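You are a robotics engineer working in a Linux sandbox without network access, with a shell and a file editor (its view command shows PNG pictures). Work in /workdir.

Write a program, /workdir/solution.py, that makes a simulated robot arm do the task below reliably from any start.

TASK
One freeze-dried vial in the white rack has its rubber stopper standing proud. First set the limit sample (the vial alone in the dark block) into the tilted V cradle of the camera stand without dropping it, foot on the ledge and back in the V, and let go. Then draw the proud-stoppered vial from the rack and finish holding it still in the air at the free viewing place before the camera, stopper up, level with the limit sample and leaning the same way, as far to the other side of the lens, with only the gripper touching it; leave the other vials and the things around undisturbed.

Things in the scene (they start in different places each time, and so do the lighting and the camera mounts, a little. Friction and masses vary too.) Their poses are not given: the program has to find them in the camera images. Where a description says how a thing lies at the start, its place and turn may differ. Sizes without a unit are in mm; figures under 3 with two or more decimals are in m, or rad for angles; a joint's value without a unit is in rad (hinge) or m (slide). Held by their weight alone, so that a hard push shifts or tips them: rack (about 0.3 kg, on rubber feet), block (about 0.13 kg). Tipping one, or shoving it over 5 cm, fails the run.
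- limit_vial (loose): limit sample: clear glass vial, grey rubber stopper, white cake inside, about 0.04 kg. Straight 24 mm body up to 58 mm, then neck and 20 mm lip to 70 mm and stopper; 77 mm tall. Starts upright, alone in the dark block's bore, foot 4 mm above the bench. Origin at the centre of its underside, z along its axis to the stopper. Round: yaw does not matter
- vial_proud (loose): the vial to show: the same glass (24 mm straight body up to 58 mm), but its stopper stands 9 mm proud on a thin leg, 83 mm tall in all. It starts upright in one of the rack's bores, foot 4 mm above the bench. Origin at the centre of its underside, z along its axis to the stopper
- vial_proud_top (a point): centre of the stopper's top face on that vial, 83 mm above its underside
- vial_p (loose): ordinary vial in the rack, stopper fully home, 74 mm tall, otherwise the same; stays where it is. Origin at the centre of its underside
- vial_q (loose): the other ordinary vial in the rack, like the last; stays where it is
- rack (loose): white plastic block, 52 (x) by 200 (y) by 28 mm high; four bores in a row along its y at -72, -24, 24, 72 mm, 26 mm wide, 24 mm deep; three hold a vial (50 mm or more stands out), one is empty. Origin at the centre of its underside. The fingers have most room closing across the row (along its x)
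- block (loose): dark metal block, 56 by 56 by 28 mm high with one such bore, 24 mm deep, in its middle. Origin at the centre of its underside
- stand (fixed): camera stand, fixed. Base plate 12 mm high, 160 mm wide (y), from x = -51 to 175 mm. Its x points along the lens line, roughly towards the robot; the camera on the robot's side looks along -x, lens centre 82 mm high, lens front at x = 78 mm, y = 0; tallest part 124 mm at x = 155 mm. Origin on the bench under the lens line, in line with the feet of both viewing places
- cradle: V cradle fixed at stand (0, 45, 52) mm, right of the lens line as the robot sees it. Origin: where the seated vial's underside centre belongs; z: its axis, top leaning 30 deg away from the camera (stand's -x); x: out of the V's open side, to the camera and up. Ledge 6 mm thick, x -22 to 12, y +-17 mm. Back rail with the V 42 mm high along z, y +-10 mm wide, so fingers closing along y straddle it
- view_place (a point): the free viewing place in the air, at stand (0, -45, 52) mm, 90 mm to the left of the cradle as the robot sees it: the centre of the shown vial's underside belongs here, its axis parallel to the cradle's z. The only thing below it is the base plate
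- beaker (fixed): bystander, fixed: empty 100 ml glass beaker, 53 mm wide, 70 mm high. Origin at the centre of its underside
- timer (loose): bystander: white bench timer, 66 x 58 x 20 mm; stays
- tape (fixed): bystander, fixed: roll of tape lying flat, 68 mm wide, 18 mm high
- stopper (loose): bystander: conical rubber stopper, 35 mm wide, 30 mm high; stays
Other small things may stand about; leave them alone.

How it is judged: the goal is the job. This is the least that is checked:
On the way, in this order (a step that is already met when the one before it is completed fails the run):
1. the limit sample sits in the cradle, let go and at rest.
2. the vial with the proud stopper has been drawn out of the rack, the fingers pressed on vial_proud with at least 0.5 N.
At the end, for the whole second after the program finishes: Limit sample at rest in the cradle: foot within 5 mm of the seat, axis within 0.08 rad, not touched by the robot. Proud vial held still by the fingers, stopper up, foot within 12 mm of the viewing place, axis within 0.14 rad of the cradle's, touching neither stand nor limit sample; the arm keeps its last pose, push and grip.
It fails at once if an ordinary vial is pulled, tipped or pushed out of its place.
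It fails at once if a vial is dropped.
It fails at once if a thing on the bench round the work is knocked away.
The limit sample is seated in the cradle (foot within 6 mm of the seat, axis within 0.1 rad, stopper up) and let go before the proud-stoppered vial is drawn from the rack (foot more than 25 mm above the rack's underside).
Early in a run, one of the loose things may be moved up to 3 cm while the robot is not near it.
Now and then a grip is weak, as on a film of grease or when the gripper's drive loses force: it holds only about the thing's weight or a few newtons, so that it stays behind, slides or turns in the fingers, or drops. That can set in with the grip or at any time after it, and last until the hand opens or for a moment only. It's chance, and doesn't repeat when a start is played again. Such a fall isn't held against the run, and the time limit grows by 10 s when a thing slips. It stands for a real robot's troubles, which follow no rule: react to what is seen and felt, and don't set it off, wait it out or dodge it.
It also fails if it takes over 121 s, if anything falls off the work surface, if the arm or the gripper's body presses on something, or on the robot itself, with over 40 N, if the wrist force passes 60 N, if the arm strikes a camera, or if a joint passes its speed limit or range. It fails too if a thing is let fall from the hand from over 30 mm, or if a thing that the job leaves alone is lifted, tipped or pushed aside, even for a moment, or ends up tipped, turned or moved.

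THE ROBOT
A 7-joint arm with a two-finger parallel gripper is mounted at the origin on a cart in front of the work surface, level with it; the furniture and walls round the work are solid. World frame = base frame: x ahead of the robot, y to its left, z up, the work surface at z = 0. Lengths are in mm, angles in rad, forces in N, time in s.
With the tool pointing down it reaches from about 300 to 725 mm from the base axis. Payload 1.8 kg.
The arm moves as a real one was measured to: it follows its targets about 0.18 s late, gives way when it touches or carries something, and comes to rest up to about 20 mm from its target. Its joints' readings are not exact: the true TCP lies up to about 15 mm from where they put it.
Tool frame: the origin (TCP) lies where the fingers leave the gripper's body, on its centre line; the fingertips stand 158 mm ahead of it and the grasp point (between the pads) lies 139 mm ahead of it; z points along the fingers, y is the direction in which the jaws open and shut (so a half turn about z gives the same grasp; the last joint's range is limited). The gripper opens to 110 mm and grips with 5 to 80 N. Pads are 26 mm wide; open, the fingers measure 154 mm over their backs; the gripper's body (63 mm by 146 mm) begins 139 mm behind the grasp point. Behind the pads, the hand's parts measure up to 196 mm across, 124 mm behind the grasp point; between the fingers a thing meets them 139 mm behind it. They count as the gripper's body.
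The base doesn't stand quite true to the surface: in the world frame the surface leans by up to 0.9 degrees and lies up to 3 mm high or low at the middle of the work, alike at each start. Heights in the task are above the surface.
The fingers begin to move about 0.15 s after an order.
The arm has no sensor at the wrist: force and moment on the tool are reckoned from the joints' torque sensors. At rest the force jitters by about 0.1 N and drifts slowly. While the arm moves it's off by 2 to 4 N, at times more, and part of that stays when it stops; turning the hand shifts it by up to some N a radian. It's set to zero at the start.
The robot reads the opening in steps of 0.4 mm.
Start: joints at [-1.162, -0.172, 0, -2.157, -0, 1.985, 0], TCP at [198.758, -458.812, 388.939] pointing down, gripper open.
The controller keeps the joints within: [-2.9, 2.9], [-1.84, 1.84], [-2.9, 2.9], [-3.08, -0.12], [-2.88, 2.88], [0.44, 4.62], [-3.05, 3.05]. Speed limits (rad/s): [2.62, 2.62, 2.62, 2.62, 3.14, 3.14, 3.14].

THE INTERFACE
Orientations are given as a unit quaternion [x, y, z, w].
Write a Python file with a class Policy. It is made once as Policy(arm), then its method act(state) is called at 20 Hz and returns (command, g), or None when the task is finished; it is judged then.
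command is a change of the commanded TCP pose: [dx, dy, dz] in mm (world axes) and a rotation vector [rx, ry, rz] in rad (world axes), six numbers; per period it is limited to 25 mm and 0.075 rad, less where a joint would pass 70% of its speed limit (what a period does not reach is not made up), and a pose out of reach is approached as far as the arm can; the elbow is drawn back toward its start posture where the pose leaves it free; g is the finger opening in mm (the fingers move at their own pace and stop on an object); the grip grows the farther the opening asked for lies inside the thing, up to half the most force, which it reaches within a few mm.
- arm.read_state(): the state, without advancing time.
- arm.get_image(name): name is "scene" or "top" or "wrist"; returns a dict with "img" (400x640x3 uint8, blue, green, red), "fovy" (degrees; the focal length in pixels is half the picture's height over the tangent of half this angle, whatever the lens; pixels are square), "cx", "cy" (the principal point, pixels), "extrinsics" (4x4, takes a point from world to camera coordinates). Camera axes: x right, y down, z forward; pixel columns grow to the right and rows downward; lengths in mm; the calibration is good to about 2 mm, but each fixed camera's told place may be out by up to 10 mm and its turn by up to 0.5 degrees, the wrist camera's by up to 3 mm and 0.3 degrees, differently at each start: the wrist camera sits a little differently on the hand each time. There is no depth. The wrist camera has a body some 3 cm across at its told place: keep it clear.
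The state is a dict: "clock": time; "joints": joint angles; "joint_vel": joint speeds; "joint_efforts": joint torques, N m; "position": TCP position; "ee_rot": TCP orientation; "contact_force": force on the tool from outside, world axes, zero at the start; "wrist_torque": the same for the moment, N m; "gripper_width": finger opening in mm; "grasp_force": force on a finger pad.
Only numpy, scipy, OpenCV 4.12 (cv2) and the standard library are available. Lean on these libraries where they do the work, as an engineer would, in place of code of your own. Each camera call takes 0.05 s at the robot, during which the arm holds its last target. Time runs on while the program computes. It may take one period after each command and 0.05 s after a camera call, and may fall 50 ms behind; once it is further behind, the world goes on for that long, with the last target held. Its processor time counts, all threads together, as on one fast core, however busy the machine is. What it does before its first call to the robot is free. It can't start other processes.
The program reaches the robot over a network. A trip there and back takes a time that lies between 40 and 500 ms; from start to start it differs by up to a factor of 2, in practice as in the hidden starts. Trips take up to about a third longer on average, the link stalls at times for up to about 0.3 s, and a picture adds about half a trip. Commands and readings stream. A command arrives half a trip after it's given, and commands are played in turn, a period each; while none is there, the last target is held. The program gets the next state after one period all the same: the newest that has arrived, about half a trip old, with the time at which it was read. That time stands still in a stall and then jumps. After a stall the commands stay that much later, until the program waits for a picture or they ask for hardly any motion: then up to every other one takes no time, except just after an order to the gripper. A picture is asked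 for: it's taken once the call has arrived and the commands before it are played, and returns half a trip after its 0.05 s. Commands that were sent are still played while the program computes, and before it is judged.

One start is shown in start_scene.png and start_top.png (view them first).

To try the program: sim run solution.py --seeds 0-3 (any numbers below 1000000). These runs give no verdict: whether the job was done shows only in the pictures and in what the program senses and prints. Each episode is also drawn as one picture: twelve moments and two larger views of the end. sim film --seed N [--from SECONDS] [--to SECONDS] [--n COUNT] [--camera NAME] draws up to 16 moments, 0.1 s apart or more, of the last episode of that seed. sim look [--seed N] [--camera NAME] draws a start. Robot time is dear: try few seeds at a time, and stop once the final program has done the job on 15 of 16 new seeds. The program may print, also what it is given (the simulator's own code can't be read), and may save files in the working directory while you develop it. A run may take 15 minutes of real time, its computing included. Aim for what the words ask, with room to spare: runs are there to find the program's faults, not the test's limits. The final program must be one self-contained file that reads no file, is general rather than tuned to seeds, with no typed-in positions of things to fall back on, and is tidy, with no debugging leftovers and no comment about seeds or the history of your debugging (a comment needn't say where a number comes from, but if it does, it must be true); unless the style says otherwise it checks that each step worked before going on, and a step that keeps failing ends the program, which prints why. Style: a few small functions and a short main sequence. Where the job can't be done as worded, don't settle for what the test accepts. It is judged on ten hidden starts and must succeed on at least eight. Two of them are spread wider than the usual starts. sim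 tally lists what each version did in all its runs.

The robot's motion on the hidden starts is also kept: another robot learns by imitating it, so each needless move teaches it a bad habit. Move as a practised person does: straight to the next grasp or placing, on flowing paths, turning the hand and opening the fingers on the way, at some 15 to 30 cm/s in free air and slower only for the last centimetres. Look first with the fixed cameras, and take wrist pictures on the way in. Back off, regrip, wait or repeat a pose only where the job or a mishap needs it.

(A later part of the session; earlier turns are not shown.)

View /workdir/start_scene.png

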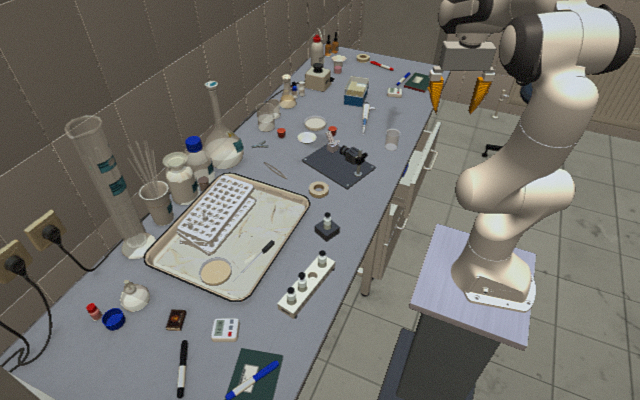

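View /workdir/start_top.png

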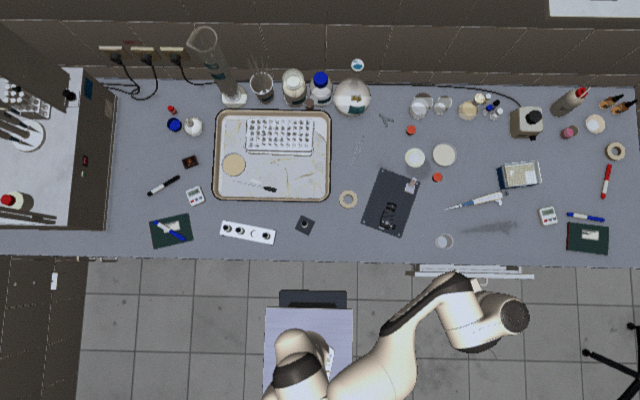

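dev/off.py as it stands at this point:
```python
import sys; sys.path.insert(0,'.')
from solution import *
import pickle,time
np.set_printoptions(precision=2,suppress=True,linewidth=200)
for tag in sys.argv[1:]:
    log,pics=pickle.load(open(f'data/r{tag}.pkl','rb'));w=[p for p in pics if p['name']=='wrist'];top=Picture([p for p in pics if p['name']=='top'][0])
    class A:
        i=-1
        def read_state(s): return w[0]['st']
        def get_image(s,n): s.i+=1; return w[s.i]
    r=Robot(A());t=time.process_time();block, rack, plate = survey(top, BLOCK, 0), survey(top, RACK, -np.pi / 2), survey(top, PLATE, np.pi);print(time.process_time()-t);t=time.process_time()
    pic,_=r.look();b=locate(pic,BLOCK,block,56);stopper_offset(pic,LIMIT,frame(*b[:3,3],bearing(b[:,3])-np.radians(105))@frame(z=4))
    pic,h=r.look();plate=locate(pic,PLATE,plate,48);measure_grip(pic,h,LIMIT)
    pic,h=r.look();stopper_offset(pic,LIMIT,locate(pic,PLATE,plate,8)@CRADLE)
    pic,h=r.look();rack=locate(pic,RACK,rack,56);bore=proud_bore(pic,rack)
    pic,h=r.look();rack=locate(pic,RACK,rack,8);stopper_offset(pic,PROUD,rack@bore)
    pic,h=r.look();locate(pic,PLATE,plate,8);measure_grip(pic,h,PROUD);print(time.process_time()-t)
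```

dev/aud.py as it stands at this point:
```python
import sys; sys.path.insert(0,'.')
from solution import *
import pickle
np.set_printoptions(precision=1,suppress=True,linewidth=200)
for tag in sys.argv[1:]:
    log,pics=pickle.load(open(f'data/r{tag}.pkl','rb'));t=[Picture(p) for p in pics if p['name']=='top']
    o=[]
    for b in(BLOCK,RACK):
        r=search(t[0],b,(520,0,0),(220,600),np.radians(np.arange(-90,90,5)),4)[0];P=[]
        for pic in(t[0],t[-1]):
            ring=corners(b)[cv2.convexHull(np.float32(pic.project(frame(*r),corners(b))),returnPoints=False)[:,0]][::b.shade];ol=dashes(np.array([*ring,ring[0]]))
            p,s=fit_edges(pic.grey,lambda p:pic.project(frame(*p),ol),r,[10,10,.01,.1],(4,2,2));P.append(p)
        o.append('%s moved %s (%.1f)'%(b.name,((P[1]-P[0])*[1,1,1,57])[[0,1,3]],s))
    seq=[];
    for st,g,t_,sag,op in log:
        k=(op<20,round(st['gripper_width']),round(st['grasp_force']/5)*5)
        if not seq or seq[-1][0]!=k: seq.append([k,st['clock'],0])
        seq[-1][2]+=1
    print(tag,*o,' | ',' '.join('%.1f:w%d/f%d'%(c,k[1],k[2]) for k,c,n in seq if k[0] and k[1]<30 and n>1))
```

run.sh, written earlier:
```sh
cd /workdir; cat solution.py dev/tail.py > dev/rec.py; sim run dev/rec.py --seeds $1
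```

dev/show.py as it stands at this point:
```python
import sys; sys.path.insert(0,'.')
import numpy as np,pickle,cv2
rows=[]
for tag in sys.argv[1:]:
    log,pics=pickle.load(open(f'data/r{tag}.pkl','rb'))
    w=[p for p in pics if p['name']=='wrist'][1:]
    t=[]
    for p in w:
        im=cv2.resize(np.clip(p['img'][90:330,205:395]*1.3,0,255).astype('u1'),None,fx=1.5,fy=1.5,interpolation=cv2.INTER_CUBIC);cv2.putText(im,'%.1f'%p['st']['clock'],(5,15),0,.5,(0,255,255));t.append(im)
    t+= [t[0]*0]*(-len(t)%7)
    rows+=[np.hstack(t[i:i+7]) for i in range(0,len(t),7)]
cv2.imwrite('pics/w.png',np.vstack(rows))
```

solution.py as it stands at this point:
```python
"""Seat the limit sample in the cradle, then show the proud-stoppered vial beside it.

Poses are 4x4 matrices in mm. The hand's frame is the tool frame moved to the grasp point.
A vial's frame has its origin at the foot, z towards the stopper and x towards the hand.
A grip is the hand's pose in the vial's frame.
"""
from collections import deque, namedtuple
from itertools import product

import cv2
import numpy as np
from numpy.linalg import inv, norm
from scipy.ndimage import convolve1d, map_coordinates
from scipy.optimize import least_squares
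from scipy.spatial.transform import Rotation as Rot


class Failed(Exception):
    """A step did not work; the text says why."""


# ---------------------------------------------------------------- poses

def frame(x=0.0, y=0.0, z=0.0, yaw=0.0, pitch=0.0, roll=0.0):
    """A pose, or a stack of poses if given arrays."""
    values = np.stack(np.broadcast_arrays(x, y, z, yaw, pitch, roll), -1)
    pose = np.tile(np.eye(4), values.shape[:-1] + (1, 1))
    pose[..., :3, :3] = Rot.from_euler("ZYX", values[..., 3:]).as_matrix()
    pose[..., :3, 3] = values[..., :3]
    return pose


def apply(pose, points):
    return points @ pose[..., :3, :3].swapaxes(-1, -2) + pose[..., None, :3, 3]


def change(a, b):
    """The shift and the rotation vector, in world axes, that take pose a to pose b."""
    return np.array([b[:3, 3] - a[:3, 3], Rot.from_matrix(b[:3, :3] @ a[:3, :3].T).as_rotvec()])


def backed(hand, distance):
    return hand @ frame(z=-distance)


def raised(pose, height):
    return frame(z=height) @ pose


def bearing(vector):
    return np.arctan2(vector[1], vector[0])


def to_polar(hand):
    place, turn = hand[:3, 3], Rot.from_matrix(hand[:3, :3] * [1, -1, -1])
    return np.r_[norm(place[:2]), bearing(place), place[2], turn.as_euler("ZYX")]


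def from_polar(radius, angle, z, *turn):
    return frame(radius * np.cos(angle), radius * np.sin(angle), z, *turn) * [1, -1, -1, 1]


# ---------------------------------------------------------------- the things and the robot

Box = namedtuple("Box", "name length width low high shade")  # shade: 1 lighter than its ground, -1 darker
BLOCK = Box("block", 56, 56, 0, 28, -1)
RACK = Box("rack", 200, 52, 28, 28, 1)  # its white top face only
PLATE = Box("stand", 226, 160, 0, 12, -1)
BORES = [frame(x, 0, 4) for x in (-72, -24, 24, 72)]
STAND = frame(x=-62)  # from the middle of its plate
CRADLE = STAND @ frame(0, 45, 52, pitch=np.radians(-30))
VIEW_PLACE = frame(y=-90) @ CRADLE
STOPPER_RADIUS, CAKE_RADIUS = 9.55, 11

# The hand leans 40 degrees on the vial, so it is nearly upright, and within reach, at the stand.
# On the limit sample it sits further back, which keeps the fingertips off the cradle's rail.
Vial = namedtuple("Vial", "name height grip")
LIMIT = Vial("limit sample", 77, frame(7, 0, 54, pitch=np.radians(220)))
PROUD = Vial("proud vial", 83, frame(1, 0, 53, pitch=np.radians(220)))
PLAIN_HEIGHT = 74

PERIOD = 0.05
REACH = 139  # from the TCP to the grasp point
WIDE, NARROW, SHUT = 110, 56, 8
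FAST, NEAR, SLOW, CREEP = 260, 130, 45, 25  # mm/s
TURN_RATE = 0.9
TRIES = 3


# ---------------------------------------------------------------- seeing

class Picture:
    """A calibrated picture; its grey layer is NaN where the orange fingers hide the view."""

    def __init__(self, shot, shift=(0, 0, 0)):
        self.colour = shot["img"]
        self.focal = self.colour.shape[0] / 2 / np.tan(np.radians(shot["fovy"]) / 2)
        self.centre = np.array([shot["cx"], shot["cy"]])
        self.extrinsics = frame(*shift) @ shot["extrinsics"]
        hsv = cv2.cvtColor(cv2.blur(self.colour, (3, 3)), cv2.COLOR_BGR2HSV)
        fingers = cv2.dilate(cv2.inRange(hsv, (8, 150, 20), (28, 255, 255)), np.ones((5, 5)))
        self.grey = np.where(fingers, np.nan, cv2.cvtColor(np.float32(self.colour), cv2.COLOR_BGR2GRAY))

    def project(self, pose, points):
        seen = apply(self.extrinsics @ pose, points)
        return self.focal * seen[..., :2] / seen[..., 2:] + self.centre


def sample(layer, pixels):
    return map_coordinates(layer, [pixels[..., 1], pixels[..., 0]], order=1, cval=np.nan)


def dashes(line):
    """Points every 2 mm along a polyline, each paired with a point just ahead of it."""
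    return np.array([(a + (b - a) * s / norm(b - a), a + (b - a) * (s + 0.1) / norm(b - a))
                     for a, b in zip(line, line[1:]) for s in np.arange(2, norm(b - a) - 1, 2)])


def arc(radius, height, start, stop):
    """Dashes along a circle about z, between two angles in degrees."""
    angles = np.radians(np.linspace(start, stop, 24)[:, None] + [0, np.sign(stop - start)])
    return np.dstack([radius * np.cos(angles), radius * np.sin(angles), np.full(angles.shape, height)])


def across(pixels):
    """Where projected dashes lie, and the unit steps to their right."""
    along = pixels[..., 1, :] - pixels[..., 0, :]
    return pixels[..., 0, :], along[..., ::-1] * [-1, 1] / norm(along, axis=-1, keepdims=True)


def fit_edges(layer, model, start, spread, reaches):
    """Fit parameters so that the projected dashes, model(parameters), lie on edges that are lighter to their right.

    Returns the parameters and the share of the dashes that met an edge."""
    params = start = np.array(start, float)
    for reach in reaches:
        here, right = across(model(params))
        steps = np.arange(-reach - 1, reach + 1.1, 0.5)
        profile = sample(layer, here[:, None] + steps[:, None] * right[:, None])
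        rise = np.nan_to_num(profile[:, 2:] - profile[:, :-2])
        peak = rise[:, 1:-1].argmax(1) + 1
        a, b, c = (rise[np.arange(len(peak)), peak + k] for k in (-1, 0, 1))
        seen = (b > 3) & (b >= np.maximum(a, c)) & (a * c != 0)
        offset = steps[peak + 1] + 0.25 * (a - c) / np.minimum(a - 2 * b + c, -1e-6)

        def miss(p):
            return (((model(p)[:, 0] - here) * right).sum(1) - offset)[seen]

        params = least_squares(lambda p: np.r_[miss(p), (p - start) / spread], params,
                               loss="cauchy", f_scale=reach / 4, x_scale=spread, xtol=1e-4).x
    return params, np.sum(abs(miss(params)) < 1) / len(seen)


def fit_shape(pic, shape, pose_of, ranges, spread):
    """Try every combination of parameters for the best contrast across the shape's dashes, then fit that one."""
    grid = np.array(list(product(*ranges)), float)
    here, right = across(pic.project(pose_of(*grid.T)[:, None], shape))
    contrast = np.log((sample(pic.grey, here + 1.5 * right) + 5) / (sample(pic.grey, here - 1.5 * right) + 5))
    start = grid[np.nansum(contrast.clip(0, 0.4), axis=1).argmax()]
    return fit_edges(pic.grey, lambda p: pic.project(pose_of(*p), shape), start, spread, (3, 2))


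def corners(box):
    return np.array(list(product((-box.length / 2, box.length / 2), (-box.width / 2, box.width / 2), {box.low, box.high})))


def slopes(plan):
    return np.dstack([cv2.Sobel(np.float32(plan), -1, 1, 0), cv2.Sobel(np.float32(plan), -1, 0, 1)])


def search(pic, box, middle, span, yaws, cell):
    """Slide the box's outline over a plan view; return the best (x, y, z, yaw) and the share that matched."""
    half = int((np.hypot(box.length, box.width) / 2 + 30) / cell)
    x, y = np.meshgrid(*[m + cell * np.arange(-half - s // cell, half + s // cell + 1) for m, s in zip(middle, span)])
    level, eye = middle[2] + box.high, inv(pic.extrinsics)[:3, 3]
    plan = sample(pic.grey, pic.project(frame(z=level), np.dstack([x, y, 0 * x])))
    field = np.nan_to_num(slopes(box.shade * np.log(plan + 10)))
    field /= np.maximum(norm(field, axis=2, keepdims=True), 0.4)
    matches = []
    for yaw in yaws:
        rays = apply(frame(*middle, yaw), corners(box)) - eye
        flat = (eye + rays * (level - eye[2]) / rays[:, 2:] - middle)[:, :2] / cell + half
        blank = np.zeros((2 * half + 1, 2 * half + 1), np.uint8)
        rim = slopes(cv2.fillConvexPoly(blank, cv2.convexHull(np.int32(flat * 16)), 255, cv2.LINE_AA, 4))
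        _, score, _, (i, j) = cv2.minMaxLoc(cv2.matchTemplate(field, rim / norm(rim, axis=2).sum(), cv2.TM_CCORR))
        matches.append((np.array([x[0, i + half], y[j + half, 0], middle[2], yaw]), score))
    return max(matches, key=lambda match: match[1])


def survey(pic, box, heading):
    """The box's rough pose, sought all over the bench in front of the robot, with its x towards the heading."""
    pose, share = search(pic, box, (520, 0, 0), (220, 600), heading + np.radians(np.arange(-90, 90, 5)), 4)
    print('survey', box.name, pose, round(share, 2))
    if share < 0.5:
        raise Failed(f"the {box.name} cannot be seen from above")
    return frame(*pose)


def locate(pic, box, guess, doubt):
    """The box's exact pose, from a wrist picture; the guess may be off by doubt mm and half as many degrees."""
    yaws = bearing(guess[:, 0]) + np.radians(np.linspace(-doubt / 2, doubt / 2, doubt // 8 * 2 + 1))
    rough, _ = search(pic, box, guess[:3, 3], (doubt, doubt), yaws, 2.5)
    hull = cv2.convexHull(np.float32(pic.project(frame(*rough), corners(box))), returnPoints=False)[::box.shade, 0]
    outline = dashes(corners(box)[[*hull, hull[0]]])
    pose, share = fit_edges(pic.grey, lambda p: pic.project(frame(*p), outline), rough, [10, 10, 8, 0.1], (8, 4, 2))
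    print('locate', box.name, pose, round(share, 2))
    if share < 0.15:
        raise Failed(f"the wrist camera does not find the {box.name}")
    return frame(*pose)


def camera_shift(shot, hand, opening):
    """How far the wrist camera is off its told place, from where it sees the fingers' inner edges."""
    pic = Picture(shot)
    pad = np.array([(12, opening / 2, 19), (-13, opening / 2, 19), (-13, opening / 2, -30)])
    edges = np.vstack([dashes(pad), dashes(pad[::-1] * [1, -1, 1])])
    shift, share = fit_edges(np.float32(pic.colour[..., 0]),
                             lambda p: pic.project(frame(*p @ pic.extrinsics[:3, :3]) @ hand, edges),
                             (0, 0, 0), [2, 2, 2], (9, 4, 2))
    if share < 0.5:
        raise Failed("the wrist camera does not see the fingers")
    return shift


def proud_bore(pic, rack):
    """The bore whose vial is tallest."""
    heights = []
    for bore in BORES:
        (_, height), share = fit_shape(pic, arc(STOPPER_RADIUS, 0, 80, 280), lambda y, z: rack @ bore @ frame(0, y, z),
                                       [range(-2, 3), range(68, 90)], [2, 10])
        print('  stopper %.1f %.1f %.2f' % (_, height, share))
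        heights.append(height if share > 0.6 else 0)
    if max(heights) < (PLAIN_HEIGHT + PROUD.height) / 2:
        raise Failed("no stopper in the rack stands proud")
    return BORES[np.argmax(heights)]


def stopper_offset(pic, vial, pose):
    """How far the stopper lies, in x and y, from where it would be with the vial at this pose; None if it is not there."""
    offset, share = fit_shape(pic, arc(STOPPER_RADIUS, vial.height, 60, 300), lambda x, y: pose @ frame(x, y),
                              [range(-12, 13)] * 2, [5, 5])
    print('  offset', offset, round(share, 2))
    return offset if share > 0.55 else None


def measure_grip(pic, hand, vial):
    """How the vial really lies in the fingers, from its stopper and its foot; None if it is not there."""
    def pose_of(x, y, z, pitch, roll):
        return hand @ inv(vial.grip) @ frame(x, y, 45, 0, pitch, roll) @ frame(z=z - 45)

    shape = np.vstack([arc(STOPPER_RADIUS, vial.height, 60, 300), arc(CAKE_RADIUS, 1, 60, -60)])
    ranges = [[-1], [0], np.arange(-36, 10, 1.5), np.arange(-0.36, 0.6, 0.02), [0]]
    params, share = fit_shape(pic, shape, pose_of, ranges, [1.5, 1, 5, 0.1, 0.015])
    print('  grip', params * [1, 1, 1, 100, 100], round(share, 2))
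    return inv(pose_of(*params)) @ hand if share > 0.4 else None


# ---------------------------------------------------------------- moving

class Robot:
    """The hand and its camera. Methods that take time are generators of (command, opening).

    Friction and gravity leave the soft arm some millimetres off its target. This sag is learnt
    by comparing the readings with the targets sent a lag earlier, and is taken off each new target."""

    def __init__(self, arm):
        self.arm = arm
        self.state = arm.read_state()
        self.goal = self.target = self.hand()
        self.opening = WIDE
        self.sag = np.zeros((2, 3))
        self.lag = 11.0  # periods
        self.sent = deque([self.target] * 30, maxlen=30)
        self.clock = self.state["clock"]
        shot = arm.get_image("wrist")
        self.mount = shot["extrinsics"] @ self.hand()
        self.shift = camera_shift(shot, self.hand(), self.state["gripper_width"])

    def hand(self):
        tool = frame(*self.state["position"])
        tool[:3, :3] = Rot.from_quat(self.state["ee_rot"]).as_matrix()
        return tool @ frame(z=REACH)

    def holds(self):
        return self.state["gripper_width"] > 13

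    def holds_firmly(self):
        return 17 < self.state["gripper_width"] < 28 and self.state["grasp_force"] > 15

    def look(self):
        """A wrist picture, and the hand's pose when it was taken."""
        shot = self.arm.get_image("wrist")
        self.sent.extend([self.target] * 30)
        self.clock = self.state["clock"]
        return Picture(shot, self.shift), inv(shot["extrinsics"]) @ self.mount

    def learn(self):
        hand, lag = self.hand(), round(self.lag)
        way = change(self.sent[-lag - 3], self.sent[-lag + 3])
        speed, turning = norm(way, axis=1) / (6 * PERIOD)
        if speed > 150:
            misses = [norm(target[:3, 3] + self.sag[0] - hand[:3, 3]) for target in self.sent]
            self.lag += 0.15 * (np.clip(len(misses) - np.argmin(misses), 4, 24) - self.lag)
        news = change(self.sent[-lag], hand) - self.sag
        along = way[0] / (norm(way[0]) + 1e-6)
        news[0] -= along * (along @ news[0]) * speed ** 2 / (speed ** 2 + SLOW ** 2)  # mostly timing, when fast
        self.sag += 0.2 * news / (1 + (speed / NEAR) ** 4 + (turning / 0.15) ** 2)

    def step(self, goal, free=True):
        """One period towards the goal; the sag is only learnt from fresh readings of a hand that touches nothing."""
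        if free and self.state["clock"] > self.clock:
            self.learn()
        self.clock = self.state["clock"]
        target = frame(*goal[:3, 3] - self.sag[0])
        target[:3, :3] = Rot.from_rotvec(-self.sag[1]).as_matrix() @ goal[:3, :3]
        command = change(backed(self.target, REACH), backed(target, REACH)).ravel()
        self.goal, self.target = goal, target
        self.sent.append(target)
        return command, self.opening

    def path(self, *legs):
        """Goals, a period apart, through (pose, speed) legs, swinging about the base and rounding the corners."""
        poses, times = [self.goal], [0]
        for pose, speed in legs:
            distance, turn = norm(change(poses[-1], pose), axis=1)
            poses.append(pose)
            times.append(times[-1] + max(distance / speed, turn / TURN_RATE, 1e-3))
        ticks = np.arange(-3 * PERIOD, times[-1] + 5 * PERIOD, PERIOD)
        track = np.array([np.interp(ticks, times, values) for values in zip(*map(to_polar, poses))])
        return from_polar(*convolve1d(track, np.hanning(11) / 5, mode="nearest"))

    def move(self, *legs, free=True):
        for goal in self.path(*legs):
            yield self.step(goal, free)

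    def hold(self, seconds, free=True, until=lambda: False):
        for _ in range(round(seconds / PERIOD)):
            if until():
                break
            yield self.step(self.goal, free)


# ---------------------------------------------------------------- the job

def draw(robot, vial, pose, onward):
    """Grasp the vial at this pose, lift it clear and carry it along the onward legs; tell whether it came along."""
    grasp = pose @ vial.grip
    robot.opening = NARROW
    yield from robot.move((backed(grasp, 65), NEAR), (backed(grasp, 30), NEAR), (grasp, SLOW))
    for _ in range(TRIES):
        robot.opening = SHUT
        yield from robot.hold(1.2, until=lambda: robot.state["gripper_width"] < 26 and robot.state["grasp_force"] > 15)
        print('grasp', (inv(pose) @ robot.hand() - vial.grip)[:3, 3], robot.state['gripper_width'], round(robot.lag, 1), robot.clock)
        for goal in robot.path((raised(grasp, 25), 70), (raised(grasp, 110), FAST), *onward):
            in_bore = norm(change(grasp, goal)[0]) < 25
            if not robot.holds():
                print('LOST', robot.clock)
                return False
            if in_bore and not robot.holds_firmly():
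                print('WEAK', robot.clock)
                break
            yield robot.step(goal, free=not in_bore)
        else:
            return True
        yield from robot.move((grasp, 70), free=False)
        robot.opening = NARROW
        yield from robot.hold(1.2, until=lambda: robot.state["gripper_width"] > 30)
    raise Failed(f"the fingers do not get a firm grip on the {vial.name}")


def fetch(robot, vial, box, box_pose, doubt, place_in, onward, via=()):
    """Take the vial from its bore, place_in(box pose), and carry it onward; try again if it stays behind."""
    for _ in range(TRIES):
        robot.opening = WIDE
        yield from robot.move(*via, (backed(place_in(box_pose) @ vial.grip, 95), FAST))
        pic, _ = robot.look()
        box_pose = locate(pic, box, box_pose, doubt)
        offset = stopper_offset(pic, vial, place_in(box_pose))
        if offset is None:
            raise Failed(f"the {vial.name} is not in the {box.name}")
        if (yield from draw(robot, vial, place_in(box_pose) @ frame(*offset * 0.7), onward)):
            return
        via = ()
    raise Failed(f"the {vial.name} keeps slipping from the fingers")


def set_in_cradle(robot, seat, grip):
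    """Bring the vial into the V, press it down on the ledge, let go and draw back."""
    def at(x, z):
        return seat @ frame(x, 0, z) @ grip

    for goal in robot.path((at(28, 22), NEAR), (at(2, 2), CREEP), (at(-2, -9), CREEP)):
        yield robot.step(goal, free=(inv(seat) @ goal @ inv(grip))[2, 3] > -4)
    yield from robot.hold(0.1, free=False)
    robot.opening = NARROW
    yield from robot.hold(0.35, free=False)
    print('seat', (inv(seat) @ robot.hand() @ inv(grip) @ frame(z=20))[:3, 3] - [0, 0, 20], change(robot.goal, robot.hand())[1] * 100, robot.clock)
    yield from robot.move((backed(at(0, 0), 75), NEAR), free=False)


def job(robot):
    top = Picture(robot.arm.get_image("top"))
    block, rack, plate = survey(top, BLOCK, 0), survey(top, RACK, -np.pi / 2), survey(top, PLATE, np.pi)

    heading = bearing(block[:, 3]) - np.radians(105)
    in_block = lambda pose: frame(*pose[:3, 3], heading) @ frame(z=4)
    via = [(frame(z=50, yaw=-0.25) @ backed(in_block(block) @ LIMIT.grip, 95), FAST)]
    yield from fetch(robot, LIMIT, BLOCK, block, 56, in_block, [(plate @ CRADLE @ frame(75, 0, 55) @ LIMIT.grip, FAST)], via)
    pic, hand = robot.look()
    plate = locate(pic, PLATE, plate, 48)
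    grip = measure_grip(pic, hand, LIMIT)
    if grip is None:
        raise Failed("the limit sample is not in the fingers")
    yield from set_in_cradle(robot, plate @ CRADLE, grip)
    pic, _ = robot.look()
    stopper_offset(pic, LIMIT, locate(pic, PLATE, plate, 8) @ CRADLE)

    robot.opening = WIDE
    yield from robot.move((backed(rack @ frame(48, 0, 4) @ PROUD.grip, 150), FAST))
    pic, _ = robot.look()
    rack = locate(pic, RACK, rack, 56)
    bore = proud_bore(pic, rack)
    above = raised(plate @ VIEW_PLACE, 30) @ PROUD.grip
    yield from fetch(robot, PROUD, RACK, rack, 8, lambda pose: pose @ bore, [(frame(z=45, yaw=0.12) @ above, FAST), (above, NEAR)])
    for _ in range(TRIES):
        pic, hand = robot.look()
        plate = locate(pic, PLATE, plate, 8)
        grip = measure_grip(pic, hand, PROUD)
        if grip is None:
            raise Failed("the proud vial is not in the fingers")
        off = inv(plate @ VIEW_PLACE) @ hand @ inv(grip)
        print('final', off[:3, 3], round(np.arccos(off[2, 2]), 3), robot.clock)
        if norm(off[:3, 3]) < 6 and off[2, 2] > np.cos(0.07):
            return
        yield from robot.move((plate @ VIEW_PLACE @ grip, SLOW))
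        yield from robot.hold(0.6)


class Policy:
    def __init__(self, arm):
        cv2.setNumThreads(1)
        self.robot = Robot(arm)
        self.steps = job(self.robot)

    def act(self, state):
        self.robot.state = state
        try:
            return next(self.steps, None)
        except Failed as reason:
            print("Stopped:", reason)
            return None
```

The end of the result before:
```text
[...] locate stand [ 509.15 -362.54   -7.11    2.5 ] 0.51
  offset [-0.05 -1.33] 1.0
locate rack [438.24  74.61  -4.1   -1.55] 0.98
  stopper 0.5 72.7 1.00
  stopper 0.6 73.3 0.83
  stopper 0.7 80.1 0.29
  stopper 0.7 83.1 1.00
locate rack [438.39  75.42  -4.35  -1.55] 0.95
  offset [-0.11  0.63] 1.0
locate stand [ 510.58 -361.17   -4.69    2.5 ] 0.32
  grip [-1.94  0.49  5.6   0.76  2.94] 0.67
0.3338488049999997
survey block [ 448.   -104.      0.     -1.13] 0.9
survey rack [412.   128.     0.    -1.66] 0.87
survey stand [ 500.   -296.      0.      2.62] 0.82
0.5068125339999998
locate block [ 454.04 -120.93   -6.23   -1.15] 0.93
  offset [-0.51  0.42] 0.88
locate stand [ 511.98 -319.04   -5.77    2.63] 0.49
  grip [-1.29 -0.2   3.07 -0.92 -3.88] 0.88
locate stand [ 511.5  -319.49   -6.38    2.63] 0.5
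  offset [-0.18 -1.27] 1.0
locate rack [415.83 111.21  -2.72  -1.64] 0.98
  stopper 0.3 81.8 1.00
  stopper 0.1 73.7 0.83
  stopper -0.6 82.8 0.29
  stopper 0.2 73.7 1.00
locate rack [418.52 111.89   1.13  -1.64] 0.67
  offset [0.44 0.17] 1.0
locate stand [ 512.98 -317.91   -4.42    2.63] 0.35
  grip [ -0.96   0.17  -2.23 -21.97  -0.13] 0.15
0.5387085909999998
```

```bash
cd /workdir; python3 - <<'E'
s=open('solution.py').read()
s=s.replace("contrast.clip(0, 0.4)","contrast.clip(0, 0.7)")
s=s.replace("[[-1], [0], np.arange(-36, 10, 1.5), np.arange(-0.36, 0.6, 0.02), [0]]","[[-1], [0], range(-30, 11, 2), np.arange(-0.15, 0.6, 0.025), [-0.04, 0, 0.04]]")
s=s.replace("[1.5, 1, 5, 0.1, 0.015]","[2, 1, 5, 0.1, 0.02]")
open('solution.py','w').write(s)
E
python3 dev/off.py 979751 035884 011707 002090 | grep -E "grip|offs|^0"; bash dev/run.sh 4-7 | grep -v -E "stopper|survey|drawn"
```

```text
0.7360377010000001
  offset [-0.31  0.43] 1.0
  grip [-1.39 -0.32  3.86  1.15 -5.  ] 0.62
  offset [-1.53 -1.16] 1.0
  offset [0.14 0.04] 1.0
  grip [-6.21 -0.11 -3.36 -0.36 -2.69] 0.62
0.46184317499999983
0.8086032030000001
  offset [-0.06  0.48] 1.0
  grip [-0.76 -0.08  0.75 -1.16 -0.95] 0.79
  offset [ 0.38 -0.78] 1.0
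  offset [0.47 0.18] 1.0
  grip [-6.44  0.07 -1.    0.5   3.38] 0.65
0.7219384459999998
0.8321193609999997
  offset [-0.32  0.68] 1.0
  grip [-0.84  0.    1.79 -1.6  -0.52] 0.73
  offset [-0.05 -1.32] 1.0
  offset [-0.11  0.64] 1.0
  grip [-1.89  0.49  5.73  0.82  2.88] 0.67
0.6800053110000004
0.6745732000000002
  offset [-0.52  0.39] 0.96
  grip [-1.39 -0.19  2.84 -1.04 -3.92] 0.9
  offset [-0.17 -1.26] 1.0
  offset [7.91 1.8 ] 0.62
  grip [ -1.01   0.1   -0.23 -16.17  -0.17] 0.15
0.387038628
seed 4: ran (37.13 s, 0.7 s of it while the program computed)
  peaks (forces smoothed over 0.04 s; joint_speed as a share of its limit): {'wrist_N': 5.58, 'joint_speed': 0.48}
  printed:
    locate block [ 454.08 -120.97   -6.08   -1.15] 0.93
      offset [-0.42  0.45] 0.88
    grasp [0.82 1.69 0.53] 20.790000000000003 12.1 7.4833
    WEAK 7.7083
    grasp [-0.54  3.48 -0.04] 19.278 12.1 9.4417
    locate stand [ 511.85 -319.28   -5.59    2.63] 0.5
      grip [-0.94 -0.15  0.91 -1.75 -1.44] 0.77
    seat [2.29 0.24 1.23] [-0.48  0.19 -0.51] 16.3083
    locate stand [ 511.47 -319.64   -6.54    2.63] 0.49
      offset [ 0.77 -0.01] 1.0
    locate rack [415.79 111.02  -2.47  -1.64] 0.97
    locate rack [418.53 111.84   1.2   -1.64] 0.66
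      offset [0.43 0.19] 1.0
    grasp [ 1.88 -2.94  0.01] 21.546000000000003 11.7 24.8667
    locate stand [ 512.96 -318.49   -4.01    2.63] 0.37
      grip [-0.26  1.18 14.62  4.09  4.88] 0.67
    final [13.58 -0.89 39.37] 0.074 28.9333
    locate stand [ 512.6  -317.97   -4.75    2.63] 0.4
      grip [-4.89  0.17  1.63  0.15  4.31] 0.79
    final [ -2.86  -1.11 -10.08] 0.036 31.5667
    locate stand [ 512.61 -317.97   -4.58    2.63] 0.35
      grip [-4.81  0.21  1.8   0.3   4.37] 0.75
    final [-10.38  -2.89   0.91] 0.012 33.4333
    TAG 002090
seed 5: ran (34.36 s, 0.68 s of it while the program computed)
  peaks (forces smoothed over 0.04 s; joint_speed as a share of its limit): {'wrist_N': 6.88, 'joint_speed': 0.44}
  printed:
    locate block [435.07 -91.26  -5.64  -1.53] 0.93
      offset [-0.03  0.8 ] 1.0
    grasp [-0.47  0.7  -0.72] 20.790000000000003 11.9 7.6833
    locate stand [ 464.49 -320.83   -6.53    2.83] 0.43
      grip [-1.06  0.01  2.23 -1.08 -0.51] 0.85
    seat [2.85 0.25 2.67] [-0.28 -0.06 -0.18] 14.5
    locate stand [ 464.28 -320.58   -7.23    2.83] 0.5
      offset [0.71 0.63] 1.0
    locate rack [462.46 145.17  -1.78  -1.73] 0.97
    locate rack [464.64 152.35   0.82  -1.73] 0.89
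      offset [6.73 0.29] 1.0
    grasp [ 2.78 -1.24  1.58] 21.168000000000003 13.6 23.275
    WEAK 23.4333
    grasp [-0.17  0.02  0.07] 19.278 13.6 25.3667
    locate stand [ 465.69 -319.25   -4.79    2.83] 0.34
      grip [-1.25  0.18  0.31 -0.05 -0.67] 0.71
    final [11.95 -2.15 25.95] 0.008 29.05
    locate stand [ 465.74 -318.77   -4.73    2.83] 0.31
      grip [-1.15  0.16  0.48 -0.01 -0.63] 0.71
    final [-2.09  0.58  3.27] 0.005 31.5167
    TAG 019417
seed 6: ran (35.96 s, 0.65 s of it while the program computed)
  peaks (forces smoothed over 0.04 s; joint_speed as a share of its limit): {'wrist_N': 6.28, 'joint_speed': 0.42}
  printed:
    locate block [421.47 -36.08  -4.76  -1.42] 0.92
      offset [-0.06  0.71] 1.0
    grasp [-2.69  0.74 -2.49] 21.168000000000003 12.9 8.35
    locate stand [ 482.1  -375.56   -6.71    2.54] 0.48
      grip [-0.93 -0.15  0.95 -2.26  0.21] 0.73
    seat [ 1.89  0.32 -0.35] [-0.07  0.24 -1.54] 15.7167
    locate stand [ 481.55 -375.5    -7.31    2.54] 0.5
      offset [ 0.3  -0.08] 0.96
    locate rack [447.9  150.51  -2.69  -1.65] 1.0
    locate rack [449.79 151.8   -0.21  -1.65] 0.97
      offset [0.39 0.27] 1.0
    grasp [ 3.07 -0.98  1.3 ] 21.168000000000003 16.9 25.8083
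    locate stand [ 483.1  -374.67   -4.57    2.54] 0.37
      grip [-6.84  0.02  2.41  3.43  3.92] 0.42
    final [ 5.59 -0.71 26.05] 0.066 29.95
    locate stand [ 482.85 -374.47   -4.9     2.54] 0.41
      grip [-6.24  0.02  2.59  2.37  3.85] 0.46
    final [ 0.98 -0.69  2.46] 0.003 32.5167
    TAG 976816
seed 7: ran (23.37 s, 0.47 s of it while the program computed)
  peaks (forces smoothed over 0.04 s; joint_speed as a share of its limit): {'wrist_N': 5.54, 'joint_speed': 0.38}
  printed:
    locate block [426.38  42.64  -3.61  -0.31] 0.93
      offset [-0.15  0.22] 1.0
    grasp [1.   1.02 1.72] 20.790000000000003 12.9 7.9333
    locate stand [ 498.29 -342.54   -6.26    2.69] 0.49
      grip [-2.4   0.02  1.08 -0.38 -0.21] 0.75
    seat [ 3.05 -0.37  4.25] [-0.19 -0.4  -0.27] 15.1917
    locate stand [ 497.68 -342.58   -6.83    2.69] 0.52
      offset [-0.31 -1.31] 1.0
    locate rack [412.26 273.68   0.54  -1.64] 0.98
    locate rack [412.68 274.95   1.72  -1.64] 0.96
      offset [-12.11  -0.46] 0.46
    Stopped: the proud vial is not in the rack
    TAG 953748
4 run
```

```bash
cd /workdir; sed -i 's/%7/%8/; s/i+7\]/i+8]/; s/len(t),7/len(t),8/; s/fx=1.5,fy=1.5/fx=1.3,fy=1.3/' dev/show.py; python3 dev/show.py 002090 019417 976816 953748; python3 dev/aud.py 002090 019417 976816 953748 | grep -v survey; python3 dev/off.py 953748 2>&1| grep -E "stopper|rack"
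```

View /workdir/pics/w.png

```text
002090 block moved [ 2.9 -3.2 -1.2] (0.7) rack moved [ 3.6  0.9 -1.6] (1.0)  |  7.5:w21/f40 7.8:w23/f5 9.5:w19/f40 25.0:w19/f40
019417 block moved [ 3.4 -3.6 -0.4] (1.0) rack moved [ 2.4 -0.6 -0.3] (1.0)  |  7.7:w21/f40 23.3:w21/f40 23.6:w23/f0 25.4:w19/f40
976816 block moved [ 3.2 -2.6 -0.6] (1.0) rack moved [ 2.4  0.8 -0.4] (1.0)  |  8.4:w21/f40 25.9:w21/f40
953748 block moved [4.6 7.2 2.1] (0.6) rack moved [-0. -0.  0.] (1.0)  |  8.0:w21/f40
survey rack [408.   284.     0.    -1.66] 0.87
locate rack [412.26 273.68   0.54  -1.64] 0.98
  stopper 0.0 72.4 0.79
  stopper 0.0 73.0 0.83
  stopper 1.9 95.5 0.62
  stopper 0.0 82.4 1.00
locate rack [412.68 274.95   1.72  -1.64] 0.96
```

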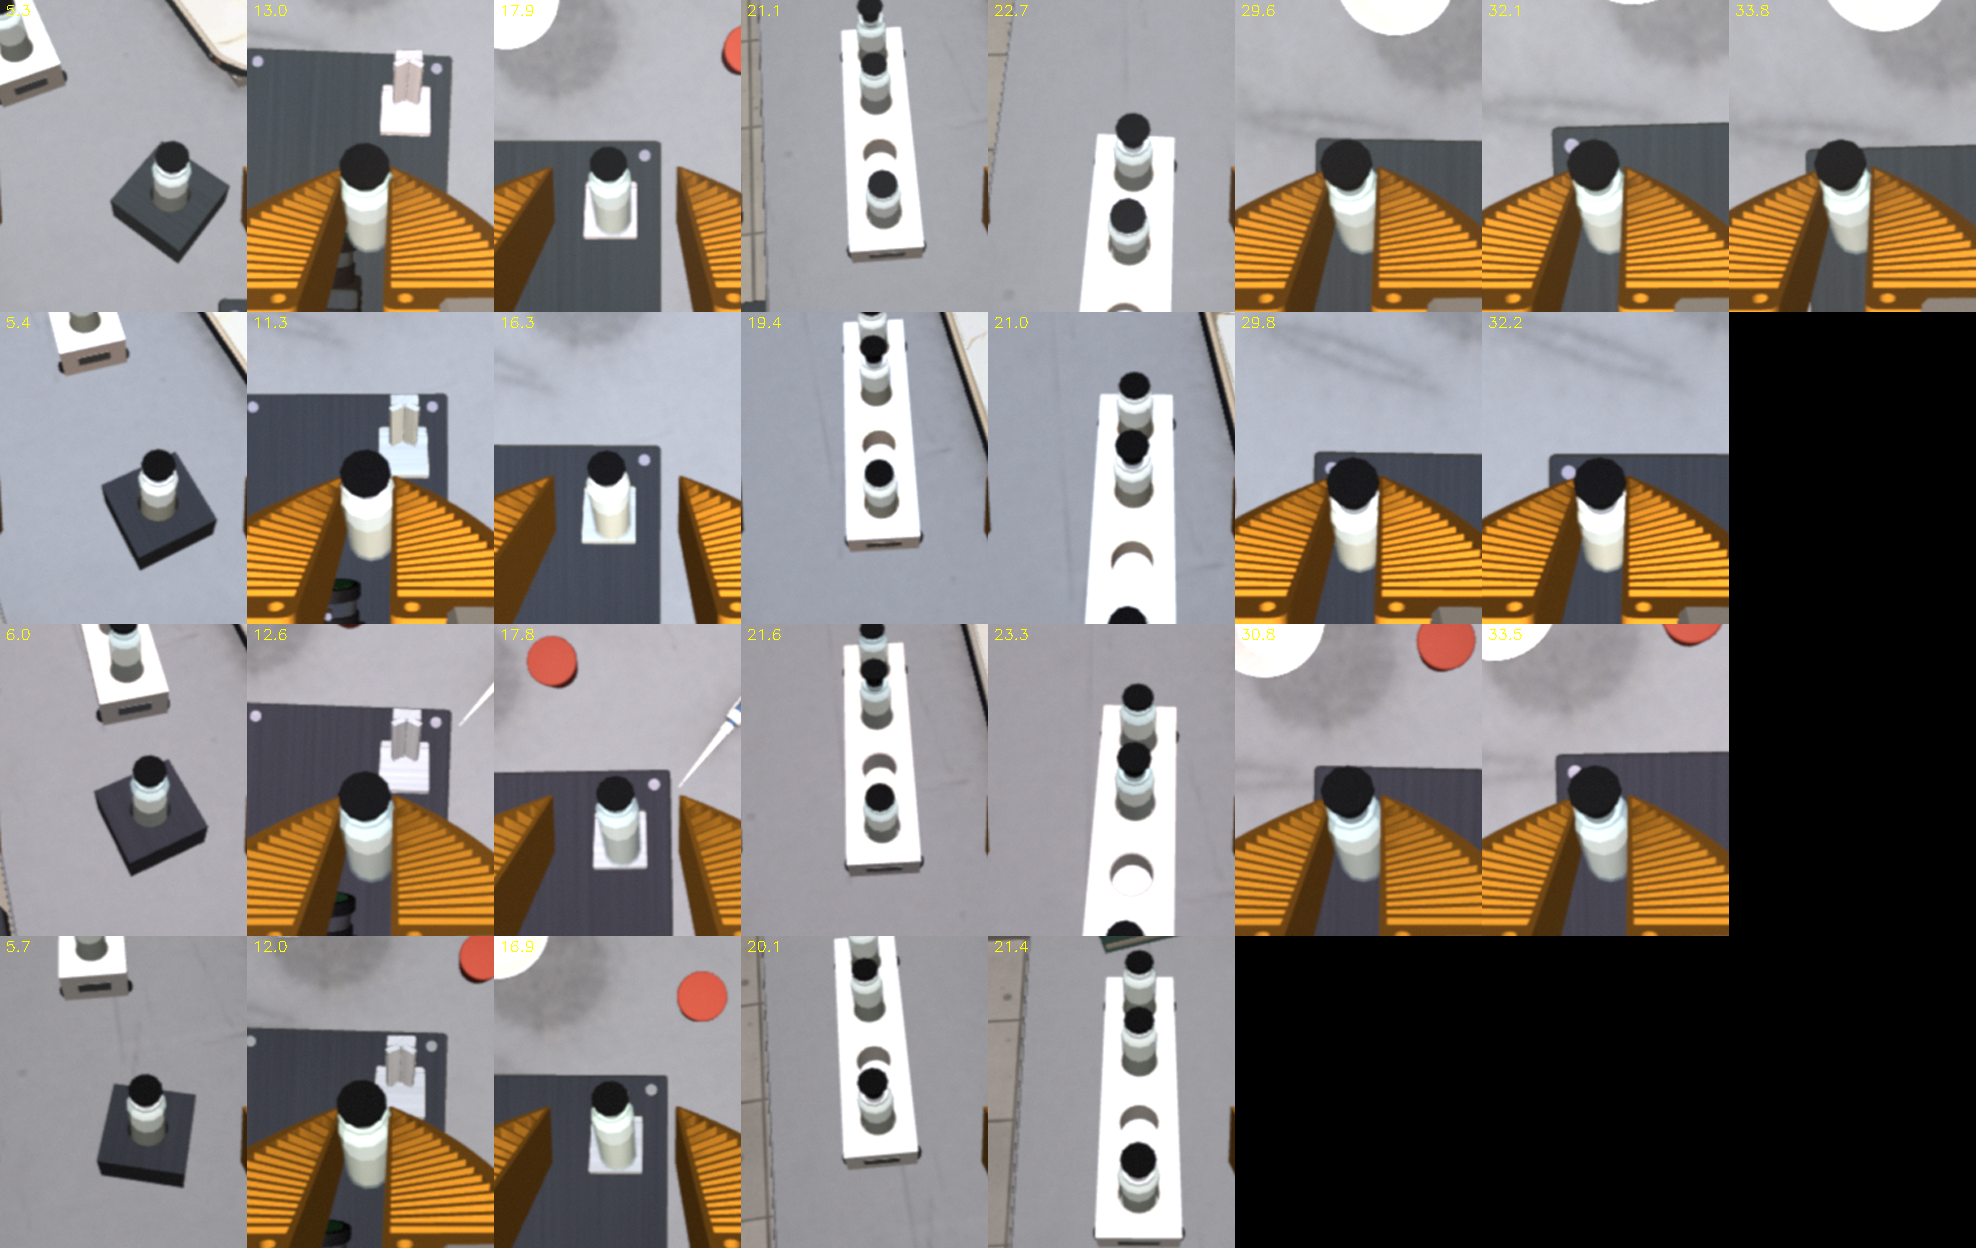

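```bash
cd /workdir; cat > dev/lift.py <<'E'
import sys; sys.path.insert(0,'.')
from solution import *
import pickle
np.set_printoptions(precision=1,suppress=True,linewidth=220,sign=' ',floatmode='fixed')
def H(st):
    T=frame(*st['position']);T[:3,:3]=Rot.from_quat(st['ee_rot']).as_matrix();return T@frame(z=139)
for tag in sys.argv[1:]:
    log,pics=pickle.load(open(f'data/r{tag}.pkl','rb'))
    z=np.array([l[1][2,3] for l in log])
    for i in range(30,len(log)-40):
        if log[i][4]<20 and z[i]<70 and z[i+1]-z[i]>.01 and z[i]-z[i-1]<.01 and z[i+15]>z[i]+20:
            g=log[i][1];h=bearing(g[:,0]);Rm=frame(yaw=h+np.pi)[:3,:3]
            e=np.array([(H(l[0])[:3,3]-g[:3,3])@Rm for l in log[i:i+40]]);k=[np.argmax(e[:,2]>e[0,2]+d) for d in(3,10,17,24,40)]
            print(tag,'sag',log[i][3][0]@Rm,log[i][3][1]@Rm*1e3,'e0',e[0],'xy at 3,10,17,24,40:',*[e[j,:2] for j in k])
E
python3 dev/lift.py 002090 019417 976816 953748; python3 dev/lg.py 002090 22.5 25.5 2
```

```text
002090 sag [-4.0 -2.6  2.6] [-23.3  17.1   5.7] e0 [-0.4  3.7  0.1] xy at 3,10,17,24,40: [ 1.2  5.7] [ 1.7  6.0] [ 1.7  5.9] [ 1.6  5.7] [ 1.6  5.9]
002090 sag [ 0.5 -9.6  2.5] [-27.9  11.6   3.2] e0 [ 2.1 -4.0 -0.3] xy at 3,10,17,24,40: [ 0.9  1.7] [ 0.5  5.5] [ 0.5  5.5] [ 0.2  7.2] [-0.1 10.5]
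019417 sag [-3.4 -4.1  3.2] [-28.2  11.4   8.9] e0 [-0.6  0.7 -0.7] xy at 3,10,17,24,40: [ 0.6  3.9] [ 1.9  5.7] [ 1.9  5.8] [ 1.9  5.8] [ 2.0  7.0]
019417 sag [-0.2 -9.9  2.4] [-27.3   9.2   5.1] e0 [-0.2 -0.0  0.1] xy at 3,10,17,24,40: [ 0.8  2.4] [ 0.7  3.2] [ 0.5  3.9] [ 0.3  7.0] [  0.5  10.8]
976816 sag [-0.9 -3.8  5.5] [-26.9  15.1   6.3] e0 [-2.3  0.7 -2.4] xy at 3,10,17,24,40: [-2.1  2.7] [-0.2  4.9] [-0.1  4.7] [ 0.1  4.5] [ 1.3  7.6]
976816 sag [ 0.0 -8.6  2.8] [-27.2  11.7   3.0] e0 [ 3.0 -4.5 -0.2] xy at 3,10,17,24,40: [ 1.6  1.3] [ 1.6  1.3] [ 1.2  2.3] [ 0.4  6.6] [  0.1  10.8]
953748 sag [-1.3 -3.9  3.5] [-27.8  15.9   5.1] e0 [ 1.1  1.1  1.8] xy at 3,10,17,24,40: [-0.9  3.5] [-0.0  5.7] [-0.2  5.9] [-0.5  6.2] [-0.6  6.9]
22.78 [ 416.9  122.4  125.8] err [-4.6 -1.5  3.3  7.6  6.4 49.9] sag [-1.7  3.3 -1.1] F [ 8.2  2.1 -0.4] 56 110.0 0
22.88 [ 417.9  127.0  121.3] err [-5.5 -6.5  7.8  7.7  6.3 48.5] sag [-2.6  3.1 -0.7] F [ 9.0  1.8 -0.3] 56 110.0 0
22.98 [ 419.5  134.6  113.6] err [ -7.0 -14.1  15.5   7.8   6.3  47.9] sag [-3.2  3.0 -0.4] F [ 9.0  1.9 -0.5] 56 110.0 0
23.07 [ 420.8  143.3  104.3] err [ -8.4 -22.9  24.9   7.8   6.3  47.6] sag [-3.5  2.9 -0.2] F [ 9.0  1.9 -0.3] 56 110.0 0
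23.16 [ 421.7  151.7   94.7] err [ -9.2 -31.3  34.5   7.8   6.3  47.4] sag [-3.8  2.8 -0.1] F [ 8.8  2.0 -0.3] 56 110.0 0
23.29 [ 422.2  159.0   86.1] err [ -7.1 -39.0  42.7   8.2   2.3  35.4] sag [-3.4  2.7 -0.1] F [ 7.6  1.5  1.4] 56 77.9 0
23.39 [ 422.5  164.3   79.7] err [ -4.7 -43.3  47.3   7.8  -2.5  19.5] sag [-2.8  2.5 -0.0] F [ 7.7  0.2  0.6] 56 58.6 0
23.48 [ 422.8  167.8   75.5] err [ -2.9 -42.6  48.1   7.5  -5.9   5.6] sag [-2.3  2.3  0.1] F [ 8.1  0.7  0.5] 56 56.3 0
23.58 [ 423.0  170.7   72.0] err [ -1.6 -37.4  45.3   6.3  -6.0  -6.8] sag [-1.9  2.5  0.4] F [ 8.2  0.9 -0.1] 56 55.9 0
23.68 [ 423.2  173.6   68.6] err [ -1.1 -30.4  40.2   4.1  -1.4 -15.8] sag [-1.9  2.8  0.8] F [ 5.8  0.9  1.2] 56 55.9 0
23.76 [ 423.4  176.5   65.1] err [ -1.4 -26.1  36.6   2.5   3.6 -19.4] sag [-2.1  3.2  1.3] F [ 7.6  1.5 -0.0] 56 55.9 0
23.84 [ 423.6  179.3   61.9] err [ -2.1 -21.9  32.2   1.4   8.0 -19.7] sag [-2.6  3.6  2.0] F [ 7.1  2.4  0.8] 56 55.9 0
23.93 [ 423.7  181.3   59.5] err [ -3.4 -18.4  26.8   0.4  12.6 -18.5] sag [-3.3  3.6  2.6] F [ 7.0  2.4  0.1] 56 55.9 0
24.05 [ 423.7  182.2   58.4] err [ -5.2 -15.1  20.2  -0.7  17.7 -16.7] sag [-4.4  3.2  2.6] F [ 8.3  1.4  0.1] 56 55.9 0
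24.11 [ 423.7  182.3   58.2] err [ -5.8 -14.0  17.6  -1.0  19.1 -16.0] sag [-5.2  2.5  2.8] F [ 7.6  1.0 -0.1] 56 55.9 0
24.27 [ 423.7  182.3   58.2] err [ -6.5 -10.9  11.7  -1.1  18.3 -14.3] sag [-6.1  1.9  2.4] F [ 9.0  1.2  1.0] 8 55.9 0
24.36 [ 423.7  182.3   58.2] err [ -6.5  -9.2   9.0  -1.0  16.2 -13.0] sag [-6.8  1.4  2.4] F [ 7.5  2.5 -0.6] 8 55.9 0
24.41 [ 423.7  182.3   58.2] err [ -6.6  -8.2   7.4  -1.0  14.8 -12.0] sag [-7.1  1.1  2.7] F [ 8.5  2.5  0.7] 8 55.9 0
24.56 [ 423.7  182.3   58.2] err [-6.8 -5.1  2.5 -1.0 11.3 -8.0] sag [-8.0  0.6  3.1] F [ 9.0  1.5 -0.1] 8 55.9 0
24.68 [ 423.7  182.3   58.2] err [-6.1 -3.4  0.1 -1.1  9.1 -4.9] sag [-8.7  0.4  2.9] F [ 9.0  2.7  0.5] 8 55.9 0
24.77 [ 423.7  182.3   58.2] err [-5.1 -2.5 -0.5 -1.1  7.7 -3.2] sag [-9.3  0.3  2.7] F [ 8.8  2.5  0.2] 8 55.9 0
24.87 [ 423.7  182.3   58.2] err [-4.1 -1.9 -0.3 -1.1  6.3 -1.9] sag [-9.6  0.2  2.5] F [ 8.3  2.3 -0.3] 8 36.3 0
24.96 [ 423.7  182.3   58.6] err [-1.7 -1.7  0.2 -1.5  2.2 -3.1] sag [-9.6  0.2  2.5] F [ 6.8  1.6 -1.1] 8 19.3 40
25.09 [ 423.7  182.3   60.7] err [-2.1 -0.8 -2.5 -1.8  2.7 -0.6] sag [-9.6  0.2  2.5] F [ 7.9  2.0 -0.8] 8 19.3 40
25.18 [ 423.7  182.3   65.6] err [-2.0 -0.6 -7.6 -2.2  2.6  0.1] sag [-9.6  0.2  2.5] F [ 7.2  1.0  0.8] 8 19.3 40
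25.22 [ 423.7  182.3   72.4] err [ -2.0  -0.6 -14.4  -2.2   2.6   0.1] sag [-9.6  0.2  2.5] F [ 7.0  0.9  0.8] 8 19.3 40
25.37 [ 423.7  182.3   82.0] err [ -2.0  -0.5 -24.0  -2.2   2.5   0.3] sag [-9.6  0.2  2.5] F [ 6.9  0.7  0.9] 8 19.3 40
25.48 [ 423.7  182.3   98.0] err [ -2.0  -0.5 -40.0  -2.2   2.5   0.3] sag [-10.3   0.0   2.4] F [ 6.8  0.7  0.8] 8 19.3 40
```

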